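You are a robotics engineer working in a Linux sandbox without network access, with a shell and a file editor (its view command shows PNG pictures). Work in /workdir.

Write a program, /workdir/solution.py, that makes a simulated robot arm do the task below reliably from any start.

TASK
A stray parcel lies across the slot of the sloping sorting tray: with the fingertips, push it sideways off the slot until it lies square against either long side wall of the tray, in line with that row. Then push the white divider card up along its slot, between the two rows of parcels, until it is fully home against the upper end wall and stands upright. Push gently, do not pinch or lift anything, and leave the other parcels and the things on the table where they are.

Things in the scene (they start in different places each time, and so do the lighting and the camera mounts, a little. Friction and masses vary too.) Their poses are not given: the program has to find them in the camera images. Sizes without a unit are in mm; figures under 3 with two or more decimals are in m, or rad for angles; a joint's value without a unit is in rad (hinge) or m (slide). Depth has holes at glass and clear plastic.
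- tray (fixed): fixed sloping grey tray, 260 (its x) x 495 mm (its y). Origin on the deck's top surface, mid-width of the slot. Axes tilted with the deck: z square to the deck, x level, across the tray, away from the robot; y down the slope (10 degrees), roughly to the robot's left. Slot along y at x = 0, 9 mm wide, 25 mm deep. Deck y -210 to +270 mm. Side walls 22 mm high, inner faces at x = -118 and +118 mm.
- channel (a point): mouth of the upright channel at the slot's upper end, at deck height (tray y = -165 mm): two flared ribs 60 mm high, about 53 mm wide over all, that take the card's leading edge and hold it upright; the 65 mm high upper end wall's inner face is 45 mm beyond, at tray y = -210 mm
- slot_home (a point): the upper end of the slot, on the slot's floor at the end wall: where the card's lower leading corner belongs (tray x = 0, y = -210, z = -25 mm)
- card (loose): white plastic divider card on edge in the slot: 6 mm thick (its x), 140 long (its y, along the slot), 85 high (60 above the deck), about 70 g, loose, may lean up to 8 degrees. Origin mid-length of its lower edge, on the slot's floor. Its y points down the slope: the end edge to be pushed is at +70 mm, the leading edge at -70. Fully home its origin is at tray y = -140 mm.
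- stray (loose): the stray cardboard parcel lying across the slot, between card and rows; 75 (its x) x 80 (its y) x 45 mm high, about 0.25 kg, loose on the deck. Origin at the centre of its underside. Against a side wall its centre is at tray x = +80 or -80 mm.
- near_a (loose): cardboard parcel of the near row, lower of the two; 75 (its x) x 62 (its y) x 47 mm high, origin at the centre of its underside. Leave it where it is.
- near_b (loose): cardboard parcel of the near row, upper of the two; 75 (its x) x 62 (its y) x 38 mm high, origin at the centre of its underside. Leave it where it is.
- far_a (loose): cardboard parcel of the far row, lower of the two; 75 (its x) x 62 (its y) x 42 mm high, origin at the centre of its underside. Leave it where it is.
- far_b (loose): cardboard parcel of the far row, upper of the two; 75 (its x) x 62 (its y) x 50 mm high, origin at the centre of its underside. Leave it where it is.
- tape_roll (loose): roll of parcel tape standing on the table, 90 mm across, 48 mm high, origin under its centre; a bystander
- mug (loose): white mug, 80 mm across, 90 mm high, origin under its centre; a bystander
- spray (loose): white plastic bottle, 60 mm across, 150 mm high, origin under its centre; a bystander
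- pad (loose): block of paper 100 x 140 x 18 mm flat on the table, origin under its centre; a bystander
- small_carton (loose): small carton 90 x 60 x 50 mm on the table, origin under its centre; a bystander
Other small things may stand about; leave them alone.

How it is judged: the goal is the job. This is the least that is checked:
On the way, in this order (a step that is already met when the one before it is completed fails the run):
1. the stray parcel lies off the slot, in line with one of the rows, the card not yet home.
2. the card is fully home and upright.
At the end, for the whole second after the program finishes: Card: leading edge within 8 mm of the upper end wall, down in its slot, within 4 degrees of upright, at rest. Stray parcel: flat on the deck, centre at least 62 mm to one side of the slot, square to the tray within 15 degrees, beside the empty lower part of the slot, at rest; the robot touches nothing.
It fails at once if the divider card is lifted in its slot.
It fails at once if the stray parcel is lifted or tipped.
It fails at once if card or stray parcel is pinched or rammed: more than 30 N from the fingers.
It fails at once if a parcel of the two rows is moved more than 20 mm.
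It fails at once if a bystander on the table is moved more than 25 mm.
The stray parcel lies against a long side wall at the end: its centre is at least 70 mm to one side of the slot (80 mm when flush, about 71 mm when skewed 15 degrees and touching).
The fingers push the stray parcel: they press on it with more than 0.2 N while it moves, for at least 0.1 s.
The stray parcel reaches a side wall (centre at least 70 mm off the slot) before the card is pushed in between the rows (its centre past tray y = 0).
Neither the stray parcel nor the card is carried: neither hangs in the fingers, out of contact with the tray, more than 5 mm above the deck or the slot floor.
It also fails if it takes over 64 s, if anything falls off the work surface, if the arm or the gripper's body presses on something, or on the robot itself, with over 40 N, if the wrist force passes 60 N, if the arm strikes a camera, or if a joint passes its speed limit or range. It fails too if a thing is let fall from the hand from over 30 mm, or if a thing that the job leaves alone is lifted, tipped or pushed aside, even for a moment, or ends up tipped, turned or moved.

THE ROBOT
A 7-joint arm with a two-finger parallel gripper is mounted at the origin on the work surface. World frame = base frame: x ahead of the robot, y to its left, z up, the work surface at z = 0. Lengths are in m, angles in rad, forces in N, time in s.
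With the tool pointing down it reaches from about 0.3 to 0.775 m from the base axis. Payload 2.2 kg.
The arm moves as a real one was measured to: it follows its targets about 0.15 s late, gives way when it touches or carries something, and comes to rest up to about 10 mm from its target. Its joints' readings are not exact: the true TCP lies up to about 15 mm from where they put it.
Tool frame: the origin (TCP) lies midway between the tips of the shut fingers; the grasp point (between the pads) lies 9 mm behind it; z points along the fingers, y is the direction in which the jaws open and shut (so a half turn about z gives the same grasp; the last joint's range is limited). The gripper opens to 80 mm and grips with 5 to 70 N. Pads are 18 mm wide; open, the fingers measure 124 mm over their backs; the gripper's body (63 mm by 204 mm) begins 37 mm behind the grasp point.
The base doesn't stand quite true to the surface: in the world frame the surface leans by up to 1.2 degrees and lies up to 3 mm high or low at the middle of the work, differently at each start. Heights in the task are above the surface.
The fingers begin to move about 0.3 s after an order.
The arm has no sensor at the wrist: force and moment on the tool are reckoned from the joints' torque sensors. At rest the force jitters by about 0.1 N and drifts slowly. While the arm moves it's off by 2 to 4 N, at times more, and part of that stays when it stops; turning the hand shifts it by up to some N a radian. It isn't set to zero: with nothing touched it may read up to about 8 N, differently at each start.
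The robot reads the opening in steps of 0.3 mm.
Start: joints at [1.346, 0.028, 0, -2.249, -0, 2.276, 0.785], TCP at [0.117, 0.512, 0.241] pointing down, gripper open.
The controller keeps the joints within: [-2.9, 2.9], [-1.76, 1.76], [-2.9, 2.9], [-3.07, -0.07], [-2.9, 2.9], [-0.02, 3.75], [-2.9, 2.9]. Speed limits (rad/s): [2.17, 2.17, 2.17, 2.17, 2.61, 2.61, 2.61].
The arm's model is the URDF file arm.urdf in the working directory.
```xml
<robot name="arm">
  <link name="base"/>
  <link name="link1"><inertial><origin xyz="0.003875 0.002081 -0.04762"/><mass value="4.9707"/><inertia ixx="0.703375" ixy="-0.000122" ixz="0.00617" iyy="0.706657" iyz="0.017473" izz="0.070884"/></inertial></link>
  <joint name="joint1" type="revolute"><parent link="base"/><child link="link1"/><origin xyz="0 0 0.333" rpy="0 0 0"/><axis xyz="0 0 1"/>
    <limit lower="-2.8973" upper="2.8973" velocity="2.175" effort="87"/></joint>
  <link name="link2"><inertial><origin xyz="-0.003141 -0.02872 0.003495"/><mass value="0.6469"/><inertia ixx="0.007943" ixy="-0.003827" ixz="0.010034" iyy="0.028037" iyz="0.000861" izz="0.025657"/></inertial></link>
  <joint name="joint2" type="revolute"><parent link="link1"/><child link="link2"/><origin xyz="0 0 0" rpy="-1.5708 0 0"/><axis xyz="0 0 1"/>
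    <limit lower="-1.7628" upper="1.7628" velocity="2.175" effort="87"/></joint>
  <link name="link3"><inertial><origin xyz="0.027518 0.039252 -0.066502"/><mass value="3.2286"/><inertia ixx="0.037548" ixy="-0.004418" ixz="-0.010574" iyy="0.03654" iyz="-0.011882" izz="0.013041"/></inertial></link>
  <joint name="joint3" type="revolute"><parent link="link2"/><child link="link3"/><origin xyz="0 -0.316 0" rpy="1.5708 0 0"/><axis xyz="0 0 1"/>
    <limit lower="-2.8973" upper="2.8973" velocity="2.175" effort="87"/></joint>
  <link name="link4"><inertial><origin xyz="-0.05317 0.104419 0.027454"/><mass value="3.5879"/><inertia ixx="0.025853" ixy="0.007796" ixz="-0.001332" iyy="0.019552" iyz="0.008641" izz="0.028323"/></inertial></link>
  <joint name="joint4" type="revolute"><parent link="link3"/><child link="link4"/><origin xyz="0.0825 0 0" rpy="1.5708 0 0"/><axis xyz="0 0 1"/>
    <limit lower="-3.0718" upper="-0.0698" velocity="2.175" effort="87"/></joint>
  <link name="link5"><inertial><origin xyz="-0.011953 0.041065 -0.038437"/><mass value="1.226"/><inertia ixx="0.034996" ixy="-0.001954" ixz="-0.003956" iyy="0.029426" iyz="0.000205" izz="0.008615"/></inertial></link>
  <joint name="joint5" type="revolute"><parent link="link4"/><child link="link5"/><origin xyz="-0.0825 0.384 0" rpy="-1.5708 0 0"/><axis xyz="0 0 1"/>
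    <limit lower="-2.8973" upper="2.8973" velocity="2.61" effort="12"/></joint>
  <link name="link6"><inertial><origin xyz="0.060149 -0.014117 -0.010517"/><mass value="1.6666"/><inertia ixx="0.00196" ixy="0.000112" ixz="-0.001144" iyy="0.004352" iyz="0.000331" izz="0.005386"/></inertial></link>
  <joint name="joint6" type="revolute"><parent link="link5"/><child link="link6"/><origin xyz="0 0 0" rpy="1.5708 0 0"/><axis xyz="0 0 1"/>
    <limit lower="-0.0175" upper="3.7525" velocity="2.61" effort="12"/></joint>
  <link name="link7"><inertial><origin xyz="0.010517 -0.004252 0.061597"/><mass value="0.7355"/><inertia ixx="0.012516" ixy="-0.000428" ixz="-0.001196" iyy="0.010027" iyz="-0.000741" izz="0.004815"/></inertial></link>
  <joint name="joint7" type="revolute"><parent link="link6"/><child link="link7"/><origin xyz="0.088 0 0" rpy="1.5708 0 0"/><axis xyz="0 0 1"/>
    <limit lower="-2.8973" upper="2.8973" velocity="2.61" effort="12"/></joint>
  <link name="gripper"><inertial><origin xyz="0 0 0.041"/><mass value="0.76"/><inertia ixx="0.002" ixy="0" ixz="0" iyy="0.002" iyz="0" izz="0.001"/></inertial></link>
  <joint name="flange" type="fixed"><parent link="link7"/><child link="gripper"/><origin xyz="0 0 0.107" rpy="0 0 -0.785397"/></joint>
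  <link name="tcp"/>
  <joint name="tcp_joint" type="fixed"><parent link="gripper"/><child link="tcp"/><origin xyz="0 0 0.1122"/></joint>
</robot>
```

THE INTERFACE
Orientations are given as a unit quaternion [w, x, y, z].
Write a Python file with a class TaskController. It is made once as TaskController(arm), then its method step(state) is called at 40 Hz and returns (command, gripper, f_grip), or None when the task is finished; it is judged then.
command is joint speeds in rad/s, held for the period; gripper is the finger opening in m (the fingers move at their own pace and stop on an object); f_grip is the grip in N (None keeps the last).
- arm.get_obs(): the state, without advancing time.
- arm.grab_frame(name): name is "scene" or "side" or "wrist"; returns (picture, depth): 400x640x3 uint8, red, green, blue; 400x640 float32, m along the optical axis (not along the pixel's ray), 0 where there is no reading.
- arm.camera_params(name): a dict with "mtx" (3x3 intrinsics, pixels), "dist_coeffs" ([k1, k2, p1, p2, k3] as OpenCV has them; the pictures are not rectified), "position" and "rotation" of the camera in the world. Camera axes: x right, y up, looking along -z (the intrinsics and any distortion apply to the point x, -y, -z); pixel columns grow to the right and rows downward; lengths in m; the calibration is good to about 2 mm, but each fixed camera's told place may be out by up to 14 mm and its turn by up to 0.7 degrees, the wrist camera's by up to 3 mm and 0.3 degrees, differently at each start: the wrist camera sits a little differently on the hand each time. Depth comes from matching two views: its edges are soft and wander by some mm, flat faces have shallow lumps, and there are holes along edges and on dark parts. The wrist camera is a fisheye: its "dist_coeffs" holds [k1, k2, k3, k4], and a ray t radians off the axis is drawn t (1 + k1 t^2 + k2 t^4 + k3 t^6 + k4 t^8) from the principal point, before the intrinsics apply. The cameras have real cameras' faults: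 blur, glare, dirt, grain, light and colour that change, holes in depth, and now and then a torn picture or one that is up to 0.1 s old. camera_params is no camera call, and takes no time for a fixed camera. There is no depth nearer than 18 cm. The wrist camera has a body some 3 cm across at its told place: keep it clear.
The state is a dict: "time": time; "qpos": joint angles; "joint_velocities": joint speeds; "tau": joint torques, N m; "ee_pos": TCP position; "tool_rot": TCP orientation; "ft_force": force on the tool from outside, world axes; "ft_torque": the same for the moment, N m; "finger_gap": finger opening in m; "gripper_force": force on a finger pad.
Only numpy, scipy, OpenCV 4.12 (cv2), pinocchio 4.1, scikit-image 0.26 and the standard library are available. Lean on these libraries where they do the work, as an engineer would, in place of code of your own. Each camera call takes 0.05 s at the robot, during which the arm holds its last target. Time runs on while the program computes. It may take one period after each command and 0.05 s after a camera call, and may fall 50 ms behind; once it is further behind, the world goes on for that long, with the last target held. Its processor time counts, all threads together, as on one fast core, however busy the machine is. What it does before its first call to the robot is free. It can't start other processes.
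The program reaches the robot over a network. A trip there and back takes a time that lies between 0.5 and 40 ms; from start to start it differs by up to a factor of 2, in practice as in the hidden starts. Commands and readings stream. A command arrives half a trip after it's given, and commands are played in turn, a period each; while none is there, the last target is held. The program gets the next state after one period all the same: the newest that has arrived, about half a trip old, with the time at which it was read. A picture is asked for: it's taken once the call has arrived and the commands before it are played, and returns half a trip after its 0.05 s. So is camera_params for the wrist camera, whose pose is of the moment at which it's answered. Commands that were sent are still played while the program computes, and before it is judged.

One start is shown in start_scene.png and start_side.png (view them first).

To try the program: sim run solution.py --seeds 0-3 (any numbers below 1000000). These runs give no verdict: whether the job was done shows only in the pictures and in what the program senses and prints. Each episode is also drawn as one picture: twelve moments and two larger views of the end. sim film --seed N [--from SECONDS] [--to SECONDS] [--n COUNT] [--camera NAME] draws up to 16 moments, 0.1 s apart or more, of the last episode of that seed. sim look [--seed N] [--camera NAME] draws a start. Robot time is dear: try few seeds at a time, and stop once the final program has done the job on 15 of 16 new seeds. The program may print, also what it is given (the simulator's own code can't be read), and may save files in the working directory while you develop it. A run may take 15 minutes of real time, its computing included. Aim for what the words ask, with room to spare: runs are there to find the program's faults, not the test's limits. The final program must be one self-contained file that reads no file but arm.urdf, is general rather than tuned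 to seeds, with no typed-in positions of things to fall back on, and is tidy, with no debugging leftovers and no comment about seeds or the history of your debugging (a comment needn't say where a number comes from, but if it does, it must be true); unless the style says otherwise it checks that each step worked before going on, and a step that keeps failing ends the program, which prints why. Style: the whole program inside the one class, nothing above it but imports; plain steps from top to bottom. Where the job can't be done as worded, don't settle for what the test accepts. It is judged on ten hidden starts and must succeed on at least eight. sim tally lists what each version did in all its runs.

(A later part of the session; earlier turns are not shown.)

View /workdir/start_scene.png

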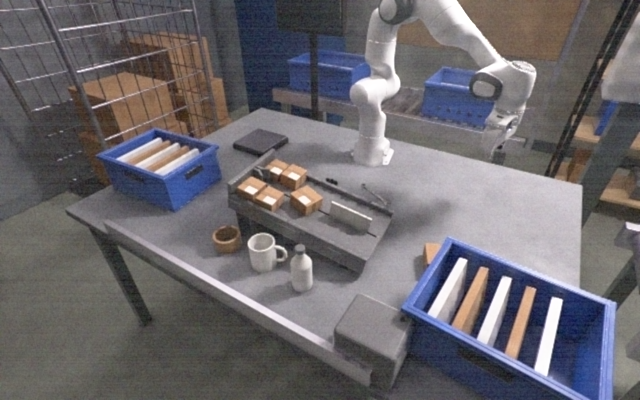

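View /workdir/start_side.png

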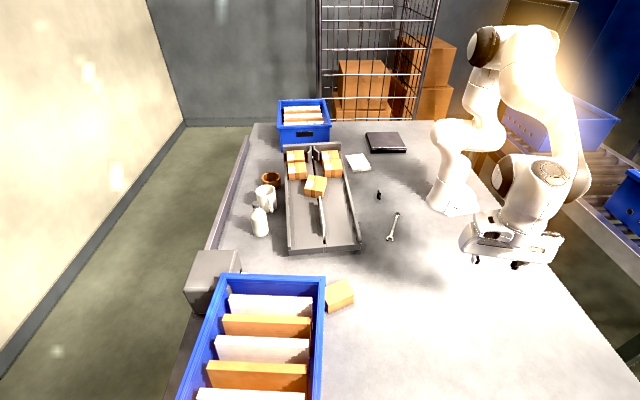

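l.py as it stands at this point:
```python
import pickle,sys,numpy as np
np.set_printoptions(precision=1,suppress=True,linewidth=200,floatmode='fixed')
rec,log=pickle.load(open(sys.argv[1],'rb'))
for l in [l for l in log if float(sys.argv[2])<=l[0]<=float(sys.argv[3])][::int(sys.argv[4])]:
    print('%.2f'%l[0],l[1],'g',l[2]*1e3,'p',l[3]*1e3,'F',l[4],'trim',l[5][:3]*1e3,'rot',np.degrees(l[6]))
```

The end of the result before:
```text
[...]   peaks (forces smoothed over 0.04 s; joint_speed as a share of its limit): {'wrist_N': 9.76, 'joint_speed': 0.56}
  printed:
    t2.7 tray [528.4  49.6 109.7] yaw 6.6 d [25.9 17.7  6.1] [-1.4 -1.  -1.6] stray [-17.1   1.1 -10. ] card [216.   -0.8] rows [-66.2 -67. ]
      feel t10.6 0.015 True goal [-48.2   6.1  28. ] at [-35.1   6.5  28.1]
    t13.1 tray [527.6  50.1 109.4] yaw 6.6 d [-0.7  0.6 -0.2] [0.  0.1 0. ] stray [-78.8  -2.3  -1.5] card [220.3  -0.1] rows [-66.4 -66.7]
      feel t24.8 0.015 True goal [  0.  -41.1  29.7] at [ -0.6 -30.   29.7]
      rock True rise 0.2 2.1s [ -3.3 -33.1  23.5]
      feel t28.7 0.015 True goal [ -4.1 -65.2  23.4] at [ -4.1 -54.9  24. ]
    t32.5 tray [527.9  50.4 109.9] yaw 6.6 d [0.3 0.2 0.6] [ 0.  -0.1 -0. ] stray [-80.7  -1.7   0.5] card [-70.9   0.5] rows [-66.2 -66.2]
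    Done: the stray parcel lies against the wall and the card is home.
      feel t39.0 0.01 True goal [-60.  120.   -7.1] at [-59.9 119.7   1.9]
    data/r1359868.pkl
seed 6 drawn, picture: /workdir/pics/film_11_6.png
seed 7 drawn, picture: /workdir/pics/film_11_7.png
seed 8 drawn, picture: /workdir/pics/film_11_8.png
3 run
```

```bash
cd /workdir; python3 l.py data/r1300989.pkl 23.6 27.6 3;echo; python3 l.py data/r1359868.pkl 24.4 27.4 4; echo;python3 l.py data/r1359868.pkl 17.4 19.6 5; sim film --seed 7 --from 23.5 --to 27.5 --n 12 --camera wrist
```

```text
23.61 feel6 g [  0.0 -33.6  29.8] p [  0.0 -25.3  29.8] F [ 0.7  0.9 -1.9] trim [-1.2  3.9  2.3] rot [ 0.0  0.0 -0.0]
23.68 feel6 g [ -0.0 -34.7  29.8] p [ -0.2 -26.5  29.8] F [ 1.3  0.1 -1.4] trim [-1.2  3.9  2.3] rot [ 0.0  0.0 -0.0]
23.76 feel6 g [ -0.0 -35.8  29.8] p [ -0.2 -27.8  29.8] F [ 2.1 -0.1 -0.9] trim [-1.1  3.9  2.3] rot [0.0 0.0 0.0]
23.83 feel6 g [  0.0 -37.0  29.7] p [ -0.1 -29.1  29.8] F [ 1.0  0.2 -1.0] trim [-1.1  3.9  2.3] rot [-0.0  0.0  0.0]
23.91 feel6 g [  0.0 -38.1  29.7] p [ -0.1 -30.0  29.7] F [-0.3  1.1 -1.3] trim [-1.1  3.9  2.3] rot [-0.0 -0.0  0.0]
23.98 feel6 g [ -0.0 -39.2  29.7] p [ -0.3 -30.5  29.7] F [-0.4  0.9 -1.6] trim [-1.0  3.9  2.4] rot [-0.0 -0.0  0.0]
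24.06 feel6 g [ -0.0 -40.3  29.7] p [ -0.5 -31.4  29.7] F [-1.6  1.0 -1.6] trim [-0.9  3.9  2.4] rot [-0.0 -0.0  0.0]
24.13 feel6 g [  0.0 -41.5  29.7] p [ -0.5 -31.5  29.7] F [-1.0  2.2 -1.2] trim [-0.7  3.8  2.4] rot [-0.1  0.0 -0.0]
24.21 feel6 g [ -0.0 -42.6  29.7] p [ -0.5 -31.6  29.7] F [-1.1  3.5 -1.0] trim [-0.5  3.8  2.4] rot [-0.1  0.0 -0.0]
24.28 feel6 g [ -0.0 -43.7  29.6] p [ -0.5 -31.7  29.7] F [-1.4  4.0 -0.8] trim [-0.4  3.8  2.4] rot [-0.2  0.0 -0.1]
24.36 rock g [  0.0 -43.2  29.6] p [ -0.5 -31.8  29.7] F [-1.5  4.6 -0.5] trim [-0.4  3.8  2.4] rot [-0.2  0.0 -0.0]
24.43 rock g [ -0.0 -42.2  29.6] p [ -0.5 -31.9  29.7] F [-1.6  4.5 -0.8] trim [-0.4  3.8  2.4] rot [-0.2  0.0 -0.1]
24.51 rock g [ -0.0 -41.2  29.6] p [ -0.5 -31.8  29.7] F [-1.3  3.6 -1.0] trim [-0.4  3.8  2.4] rot [-0.3  0.1 -0.1]
24.58 rock g [  0.2 -41.0  29.5] p [ -0.5 -31.7  29.8] F [-1.3  3.1 -1.3] trim [-0.3  3.8  2.3] rot [-0.3  0.1 -0.1]
24.66 rock g [  0.8 -41.0  29.2] p [ -0.5 -31.6  29.8] F [-1.4  2.6 -0.8] trim [-0.1  3.8  2.3] rot [-0.3  0.1 -0.1]
24.73 rock g [  1.3 -41.0  28.8] p [ -0.4 -31.6  29.8] F [-1.6  2.2 -1.0] trim [0.0 3.8 2.3] rot [-0.2  0.1 -0.2]
24.81 rock g [  1.9 -41.0  28.5] p [ -0.4 -31.6  29.8] F [-1.7  2.4 -1.0] trim [0.3 3.7 2.1] rot [-0.2  0.1 -0.3]
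24.88 rock g [  2.5 -41.0  28.1] p [ -0.4 -31.6  29.8] F [-1.5  2.5 -1.0] trim [0.7 3.6 1.9] rot [-0.2  0.1 -0.3]
24.96 rock g [  3.1 -41.0  27.8] p [ -0.4 -31.7  29.8] F [-1.3  2.7 -0.5] trim [1.4 3.5 1.5] rot [-0.2  0.1 -0.3]
25.03 rock g [  3.7 -41.0  27.5] p [ -0.4 -31.7  29.8] F [-1.6  2.8 -0.6] trim [2.2 3.3 1.1] rot [-0.2  0.1 -0.3]
25.11 rock g [  4.2 -41.0  27.1] p [ -0.4 -31.8  29.8] F [-1.7  3.0 -0.2] trim [3.3 3.1 0.5] rot [-0.2  0.1 -0.3]
25.18 rock g [  4.8 -41.0  26.8] p [ -0.3 -31.8  29.8] F [-2.5  3.5 -0.2] trim [ 4.5  2.8 -0.1] rot [-0.2  0.1 -0.2]
25.26 rock g [  4.6 -41.0  26.6] p [  0.2 -31.8  29.6] F [-3.5  3.4  1.5] trim [ 5.8  2.6 -0.9] rot [-0.2  0.1 -0.2]
25.33 rock g [  3.9 -41.0  26.5] p [  1.4 -31.8  29.2] F [-3.2  3.9  2.4] trim [ 7.0  2.3 -1.7] rot [-0.2  0.1 -0.2]
25.41 rock g [  3.2 -41.0  26.5] p [  3.0 -31.8  28.5] F [-2.3  2.5  3.0] trim [ 7.8  2.1 -2.3] rot [-0.2  0.2 -0.2]
25.48 rock g [  2.6 -41.0  26.4] p [  4.5 -32.0  27.6] F [-1.8  2.6  4.4] trim [ 7.9  2.0 -2.8] rot [-0.2  0.2 -0.2]
25.56 rock g [  1.9 -41.0  26.3] p [  5.3 -32.4  26.8] F [-1.5  3.2  5.0] trim [ 7.4  2.0 -3.0] rot [-0.1  0.1 -0.2]
25.63 rock g [  1.2 -41.0  26.3] p [  5.5 -32.3  26.7] F [-1.4  1.4  3.0] trim [ 6.6  2.1 -3.1] rot [-0.0  0.1 -0.2]
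25.71 rock g [  0.6 -41.0  26.2] p [  5.5 -32.3  26.7] F [-1.0  1.2  3.2] trim [ 5.6  2.2 -3.2] rot [-0.0  0.1 -0.3]
25.78 rock g [ -0.1 -41.0  26.1] p [  5.3 -32.3  26.6] F [-0.4  1.2  3.7] trim [ 4.3  2.3 -3.3] rot [-0.0  0.1 -0.3]
25.86 rock g [ -0.8 -41.0  26.1] p [  5.0 -32.2  26.3] F [0.7 0.8 4.0] trim [ 2.9  2.4 -3.4] rot [ 0.0  0.1 -0.3]
25.93 rock g [ -1.4 -41.0  26.0] p [  4.1 -32.2  25.6] F [-0.4  2.0  2.6] trim [ 1.5  2.6 -3.4] rot [ 0.0 -0.0 -0.3]
26.01 rock g [ -2.1 -41.0  25.9] p [  2.2 -32.2  24.2] F [0.6 1.3 2.2] trim [ 0.4  2.8 -3.0] rot [ 0.0 -0.2 -0.3]
26.08 rock g [ -2.8 -41.0  25.9] p [  0.4 -32.2  22.8] F [0.6 1.0 1.8] trim [-0.2  3.0 -2.0] rot [ 0.1 -0.4 -0.1]
26.16 rock g [ -3.4 -41.0  25.8] p [ -0.6 -32.6  22.2] F [-0.0  0.6 -0.1] trim [-0.7  3.3 -0.8] rot [ 0.2 -0.4 -0.0]
26.23 rock g [ -4.1 -41.0  25.7] p [ -0.7 -33.4  22.7] F [ 0.9  0.7 -1.5] trim [-1.2  3.5  0.3] rot [ 0.2 -0.3  0.0]
26.31 rock g [ -4.8 -41.0  25.7] p [ -0.8 -34.2  23.9] F [ 1.7  0.3 -1.4] trim [-2.0  3.8  1.1] rot [ 0.2 -0.2  0.1]
26.38 feel7 g [ -4.8 -41.4  25.6] p [ -1.4 -34.7  25.2] F [ 4.2  0.0 -0.8] trim [-2.9  3.9  1.4] rot [ 0.2 -0.1  0.1]
26.46 feel7 g [ -4.7 -42.5  25.5] p [ -1.9 -35.1  26.1] F [ 5.7  0.3 -2.3] trim [-3.7  4.0  1.3] rot [ 0.2 -0.1 -0.0]
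26.53 feel7 g [ -4.6 -43.6  25.5] p [ -2.1 -35.2  26.1] F [ 6.3  1.0 -1.2] trim [-4.7  4.0  1.1] rot [ 0.2  0.1 -0.1]
26.61 feel7 g [ -4.5 -44.7  25.4] p [ -2.1 -35.3  25.9] F [6.8 1.6 0.0] trim [-5.6  4.1  1.0] rot [ 0.1  0.2 -0.2]
26.68 feel7 g [ -4.4 -45.9  25.3] p [ -2.1 -35.3  26.0] F [ 8.3  2.1 -1.3] trim [-6.4  4.2  0.8] rot [ 0.0  0.2 -0.2]
26.76 feel7 g [ -4.4 -47.0  25.3] p [ -2.2 -35.4  26.0] F [ 8.5  3.2 -1.0] trim [-7.2  4.2  0.6] rot [-0.0  0.3 -0.2]
26.83 feel7 g [ -4.3 -48.1  25.2] p [ -2.2 -35.5  26.0] F [ 9.0  3.9 -1.0] trim [-8.0  4.2  0.4] rot [-0.1  0.3 -0.2]
26.91 after7 g [ -4.3 -46.1  25.2] p [ -2.2 -35.7  25.9] F [ 9.3  4.0 -0.4] trim [-8.0  4.2  0.4] rot [-0.1  0.3 -0.1]
26.98 after7 g [ -4.3 -41.6  25.2] p [ -2.1 -36.2  25.9] F [ 7.6  3.0 -0.5] trim [-8.0  4.2  0.4] rot [-0.1  0.3 -0.1]
27.06 after7 g [ -4.3 -37.7  25.2] p [ -2.1 -36.3  25.9] F [ 8.0  1.5 -0.7] trim [-8.0  4.2  0.4] rot [-0.1  0.3 -0.1]
27.13 after7 g [ -4.3 -36.7  25.3] p [ -3.7 -35.7  25.0] F [ 1.9 -0.6  0.1] trim [-8.0  4.2  0.4] rot [-0.1  0.2 -0.1]
27.21 after7 g [ -4.3 -34.9  26.4] p [ -7.3 -33.7  22.8] F [ 0.6 -2.6 -0.8] trim [-8.0  4.2  0.4] rot [-0.1 -0.1 -0.1]
27.28 after7 g [ -4.3 -31.5  28.5] p [ -9.4 -31.4  21.8] F [ 0.7 -2.1 -1.3] trim [-8.0  4.2  0.4] rot [-0.1 -0.2 -0.1]
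27.36 after7 g [ -4.3 -27.4  31.1] p [ -9.8 -29.5  22.1] F [ 0.9 -1.3 -1.3] trim [-8.0  4.2  0.4] rot [-0.2 -0.2 -0.1]
27.43 after7 g [ -4.3 -23.7  33.4] p [ -9.7 -27.4  23.4] F [ 0.1 -1.2 -1.4] trim [-8.0  4.2  0.4] rot [-0.3 -0.0 -0.2]
27.51 after7 g [ -4.3 -21.3  34.9] p [ -9.6 -24.2  25.6] F [ 0.4 -0.4 -1.4] trim [-8.0  4.2  0.4] rot [-0.4  0.2 -0.4]
27.58 after7 g [ -4.3 -20.8  35.5] p [ -9.5 -20.3  28.2] F [ 0.1 -1.4 -0.1] trim [-7.5  3.7  0.5] rot [-0.5  0.5 -0.6]

24.41 feel6 g [ -0.0 -35.8  29.8] p [ -0.6 -29.7  29.8] F [-0.1  1.6  1.9] trim [-1.5  1.9  3.4] rot [-0.0 -0.0  0.0]
24.51 feel6 g [ -0.0 -37.3  29.7] p [ -0.6 -29.8  29.7] F [0.2 2.6 2.9] trim [-1.2  1.9  3.4] rot [-0.1 -0.0 -0.0]
24.61 feel6 g [ -0.0 -38.8  29.7] p [ -0.6 -29.9  29.7] F [0.1 3.3 3.4] trim [-1.0  1.9  3.5] rot [-0.1 -0.0 -0.1]
24.71 feel6 g [ -0.0 -40.3  29.7] p [ -0.6 -30.0  29.7] F [-0.3  4.2  3.3] trim [-0.7  2.0  3.5] rot [-0.2 -0.0 -0.1]
24.81 rock g [  0.0 -40.8  29.7] p [ -0.6 -30.0  29.7] F [-0.7  5.3  3.5] trim [-0.6  2.0  3.5] rot [-0.2 -0.0 -0.1]
24.91 rock g [  0.0 -38.9  29.7] p [ -0.6 -30.1  29.6] F [-0.5  5.7  3.5] trim [-0.6  2.0  3.5] rot [-0.2 -0.0 -0.1]
25.01 rock g [ -0.0 -37.4  29.7] p [ -0.6 -30.0  29.6] F [0.3 4.7 3.3] trim [-0.6  2.0  3.5] rot [-0.3 -0.0 -0.1]
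25.11 rock g [  0.6 -37.3  29.3] p [ -0.6 -29.9  29.6] F [0.2 3.5 3.2] trim [-0.4  2.0  3.5] rot [-0.2 -0.0 -0.1]
25.21 rock g [  1.3 -37.3  28.9] p [ -0.5 -29.9  29.7] F [-0.5  3.1  3.0] trim [-0.2  2.0  3.5] rot [-0.2 -0.0 -0.2]
25.31 rock g [  2.1 -37.3  28.4] p [ -0.5 -29.9  29.7] F [-0.7  3.3  2.9] trim [0.3 2.1 3.4] rot [-0.2 -0.0 -0.3]
25.41 rock g [  2.9 -37.3  28.0] p [ -0.5 -29.9  29.7] F [-1.0  3.3  3.0] trim [1.0 2.1 3.1] rot [-0.2 -0.0 -0.3]
25.51 rock g [  3.7 -37.3  27.5] p [ -0.5 -29.9  29.7] F [-1.0  3.7  3.2] trim [2.2 2.1 2.6] rot [-0.2 -0.0 -0.3]
25.61 rock g [  4.4 -37.3  27.0] p [ -0.4 -29.9  29.7] F [-1.5  3.8  2.9] trim [3.6 2.1 1.8] rot [-0.2 -0.0 -0.3]
25.71 rock g [  4.8 -37.3  26.7] p [ -0.2 -29.9  29.7] F [-2.8  3.9  3.8] trim [5.4 2.1 0.9] rot [-0.2 -0.0 -0.3]
25.81 rock g [  3.9 -37.3  26.6] p [  0.7 -29.9  29.4] F [-6.6  4.5  6.3] trim [ 7.2  2.1 -0.1] rot [-0.2  0.0 -0.3]
25.91 rock g [  3.0 -37.3  26.5] p [  1.8 -29.8  29.1] F [-0.4  5.4  2.3] trim [ 8.9  2.1 -1.2] rot [-0.2  0.1 -0.3]
26.01 rock g [  2.1 -37.3  26.4] p [  4.3 -29.4  28.0] F [-2.7  2.9  5.1] trim [ 9.2  2.0 -2.0] rot [-0.2  0.1 -0.3]
26.11 rock g [  1.2 -37.3  26.3] p [  5.9 -29.4  26.8] F [-2.5  3.2  6.4] trim [ 8.1  1.8 -2.3] rot [-0.1  0.1 -0.3]
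26.21 rock g [  0.3 -37.3  26.2] p [  6.0 -29.4  26.7] F [-1.8  3.4  6.0] trim [ 6.5  1.6 -2.5] rot [-0.1  0.2 -0.3]
26.31 rock g [ -0.6 -37.3  26.1] p [  5.7 -29.4  26.5] F [0.6 3.4 7.0] trim [ 4.5  1.3 -2.7] rot [-0.0  0.2 -0.2]
26.41 rock g [ -1.4 -37.3  26.0] p [  5.2 -29.4  26.1] F [2.1 3.3 7.5] trim [ 2.2  1.0 -2.7] rot [ 0.0  0.2 -0.2]
26.51 rock g [ -2.3 -37.3  26.0] p [  3.5 -29.4  24.8] F [2.3 3.6 6.7] trim [ 0.1  0.9 -2.4] rot [ 0.1  0.0 -0.1]
26.61 rock g [ -3.2 -37.3  25.9] p [  1.0 -29.3  23.3] F [2.3 2.7 4.5] trim [-1.3  0.9 -1.4] rot [ 0.1 -0.2 -0.0]
26.71 rock g [ -4.1 -37.3  25.8] p [ -0.8 -30.0  23.4] F [1.9 1.1 2.5] trim [-2.3  1.0 -0.2] rot [ 0.2 -0.2  0.0]
26.81 rock g [ -5.0 -37.3  25.7] p [ -2.8 -32.5  23.4] F [1.0 1.4 2.6] trim [-2.8  1.2  0.9] rot [ 0.3 -0.3  0.2]
26.91 feel7 g [ -5.0 -38.8  25.6] p [ -4.3 -34.2  24.1] F [1.1 0.7 2.6] trim [-2.9  1.4  1.8] rot [ 0.3 -0.2  0.3]
27.01 feel7 g [ -4.9 -40.3  25.4] p [ -5.2 -34.9  25.1] F [0.9 0.3 2.3] trim [-2.9  1.5  2.2] rot [ 0.3 -0.2  0.3]
27.11 feel7 g [ -4.9 -41.8  25.3] p [ -5.6 -36.1  25.8] F [ 0.7 -0.1  2.5] trim [-2.7  1.5  2.2] rot [ 0.3 -0.1  0.3]
27.21 feel7 g [ -4.8 -43.3  25.2] p [ -5.5 -37.6  25.5] F [1.6 0.9 2.2] trim [-2.4  1.5  2.1] rot [0.3 0.0 0.4]
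27.31 feel7 g [ -4.8 -44.8  25.1] p [ -5.3 -39.3  24.9] F [0.9 1.7 2.6] trim [-2.2  1.5  2.2] rot [0.2 0.1 0.5]

17.41 after4 g [ -0.0 266.3  34.0] p [ -1.7 267.5  29.9] F [ 0.5 -0.1  1.9] trim [ 4.7  1.2 -0.0] rot [ 0.2 -0.0 -0.1]
17.53 after4 g [ -0.0 266.3  34.0] p [  3.9 264.7  32.6] F [1.4 0.3 3.1] trim [3.6 1.9 1.4] rot [0.0 0.5 0.3]
17.66 feel5 g [ -0.0 261.3  33.9] p [  4.3 267.1  34.9] F [ 0.3 -0.7  3.2] trim [1.0 1.7 1.2] rot [-0.2  0.6  0.1]
17.78 feel5 g [ -0.0 255.0  33.8] p [  0.9 267.7  32.7] F [-0.4 -0.5  2.2] trim [-0.4  1.5  1.2] rot [-0.0  0.3 -0.0]
17.91 feel5 g [ -0.0 248.8  33.8] p [ -0.1 263.9  30.5] F [ 1.6 -0.1  2.0] trim [-0.4  1.9  2.7] rot [0.2 0.1 0.2]
18.03 feel5 g [ -0.0 242.6  33.7] p [  2.5 257.4  33.4] F [1.8 1.6 2.8] trim [-1.3  2.0  3.8] rot [0.1 0.3 0.6]
18.16 feel5 g [ -0.0 236.4  33.6] p [  1.8 249.7  36.4] F [2.5 0.1 3.5] trim [-2.7  1.6  2.8] rot [0.2 0.0 0.6]
18.28 feel5 g [ -0.0 230.1  33.5] p [ -2.4 243.0  34.2] F [1.2 0.5 2.5] trim [-2.2  1.4  1.8] rot [ 0.3 -0.3  0.4]
18.41 feel5 g [ -0.0 223.9  33.4] p [ -1.6 237.1  31.1] F [1.8 0.6 2.2] trim [-0.9  1.8  2.7] rot [ 0.1 -0.1  0.1]
18.53 feel5 g [ -0.0 217.7  33.3] p [  1.9 230.8  32.9] F [1.1 0.2 2.5] trim [-1.3  1.9  3.6] rot [-0.1  0.1  0.1]
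18.66 feel5 g [ -0.0 211.5  33.2] p [  1.4 224.9  35.2] F [ 1.6 -0.3  1.7] trim [-2.5  1.7  3.0] rot [-0.1 -0.0  0.1]
18.78 feel5 g [ -0.0 205.2  33.1] p [ -2.0 218.9  34.0] F [0.3 1.0 3.0] trim [-2.1  1.5  2.2] rot [ 0.1 -0.2  0.1]
18.91 feel5 g [ -0.0 199.0  33.1] p [ -1.3 212.8  32.2] F [0.4 0.1 2.4] trim [-1.0  1.7  2.4] rot [ 0.1  0.0 -0.0]
19.03 feel5 g [ -0.0 192.8  33.0] p [  1.5 205.7  32.5] F [-0.2  0.5  2.2] trim [-1.3  1.8  2.9] rot [-0.1  0.1  0.0]
19.16 feel5 g [ -0.0 186.5  32.9] p [  0.3 200.4  33.3] F [1.0 0.6 2.9] trim [-1.9  1.7  2.9] rot [ 0.0 -0.1  0.1]
19.28 feel5 g [ -0.0 180.3  32.8] p [ -1.1 194.0  33.2] F [0.5 0.8 3.4] trim [-1.6  1.7  2.7] rot [ 0.1 -0.1  0.0]
19.41 feel5 g [ -0.0 174.1  32.7] p [ -0.1 187.3  32.9] F [1.0 0.3 3.6] trim [-1.2  1.7  2.6] rot [-0.0  0.1 -0.0]
19.53 feel5 g [ -0.0 167.9  32.6] p [  0.8 180.5  32.5] F [1.9 0.0 2.9] trim [-1.6  1.7  2.6] rot [-0.1  0.0  0.0]
picture: /workdir/pics/part_2_7.png
```

View /workdir/pics/part_2_7.png

```bash
cd /workdir; python3 -c "
import cv2,numpy as np
a=cv2.imread('pics/film_3_3.png')[675:,:600][290:430,280:570]
b=cv2.imread('pics/look_5.png')[280:400,80:300]
c=cv2.imread('pics/look_5.png')[280:400,420:640]
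f=lambda a,k:cv2.resize((255*(a/255.)**.6).astype('u1'),None,fx=k,fy=k,interpolation=cv2.INTER_CUBIC)
t=f(a,4);u=f(np.hstack([b,c]),3)[:,:1320];t=np.pad(t,((0,0),(0,1320-t.shape[1]),(0,0)))
cv2.imwrite('m.png',np.vstack([t,u]))"
```

View /workdir/m.png

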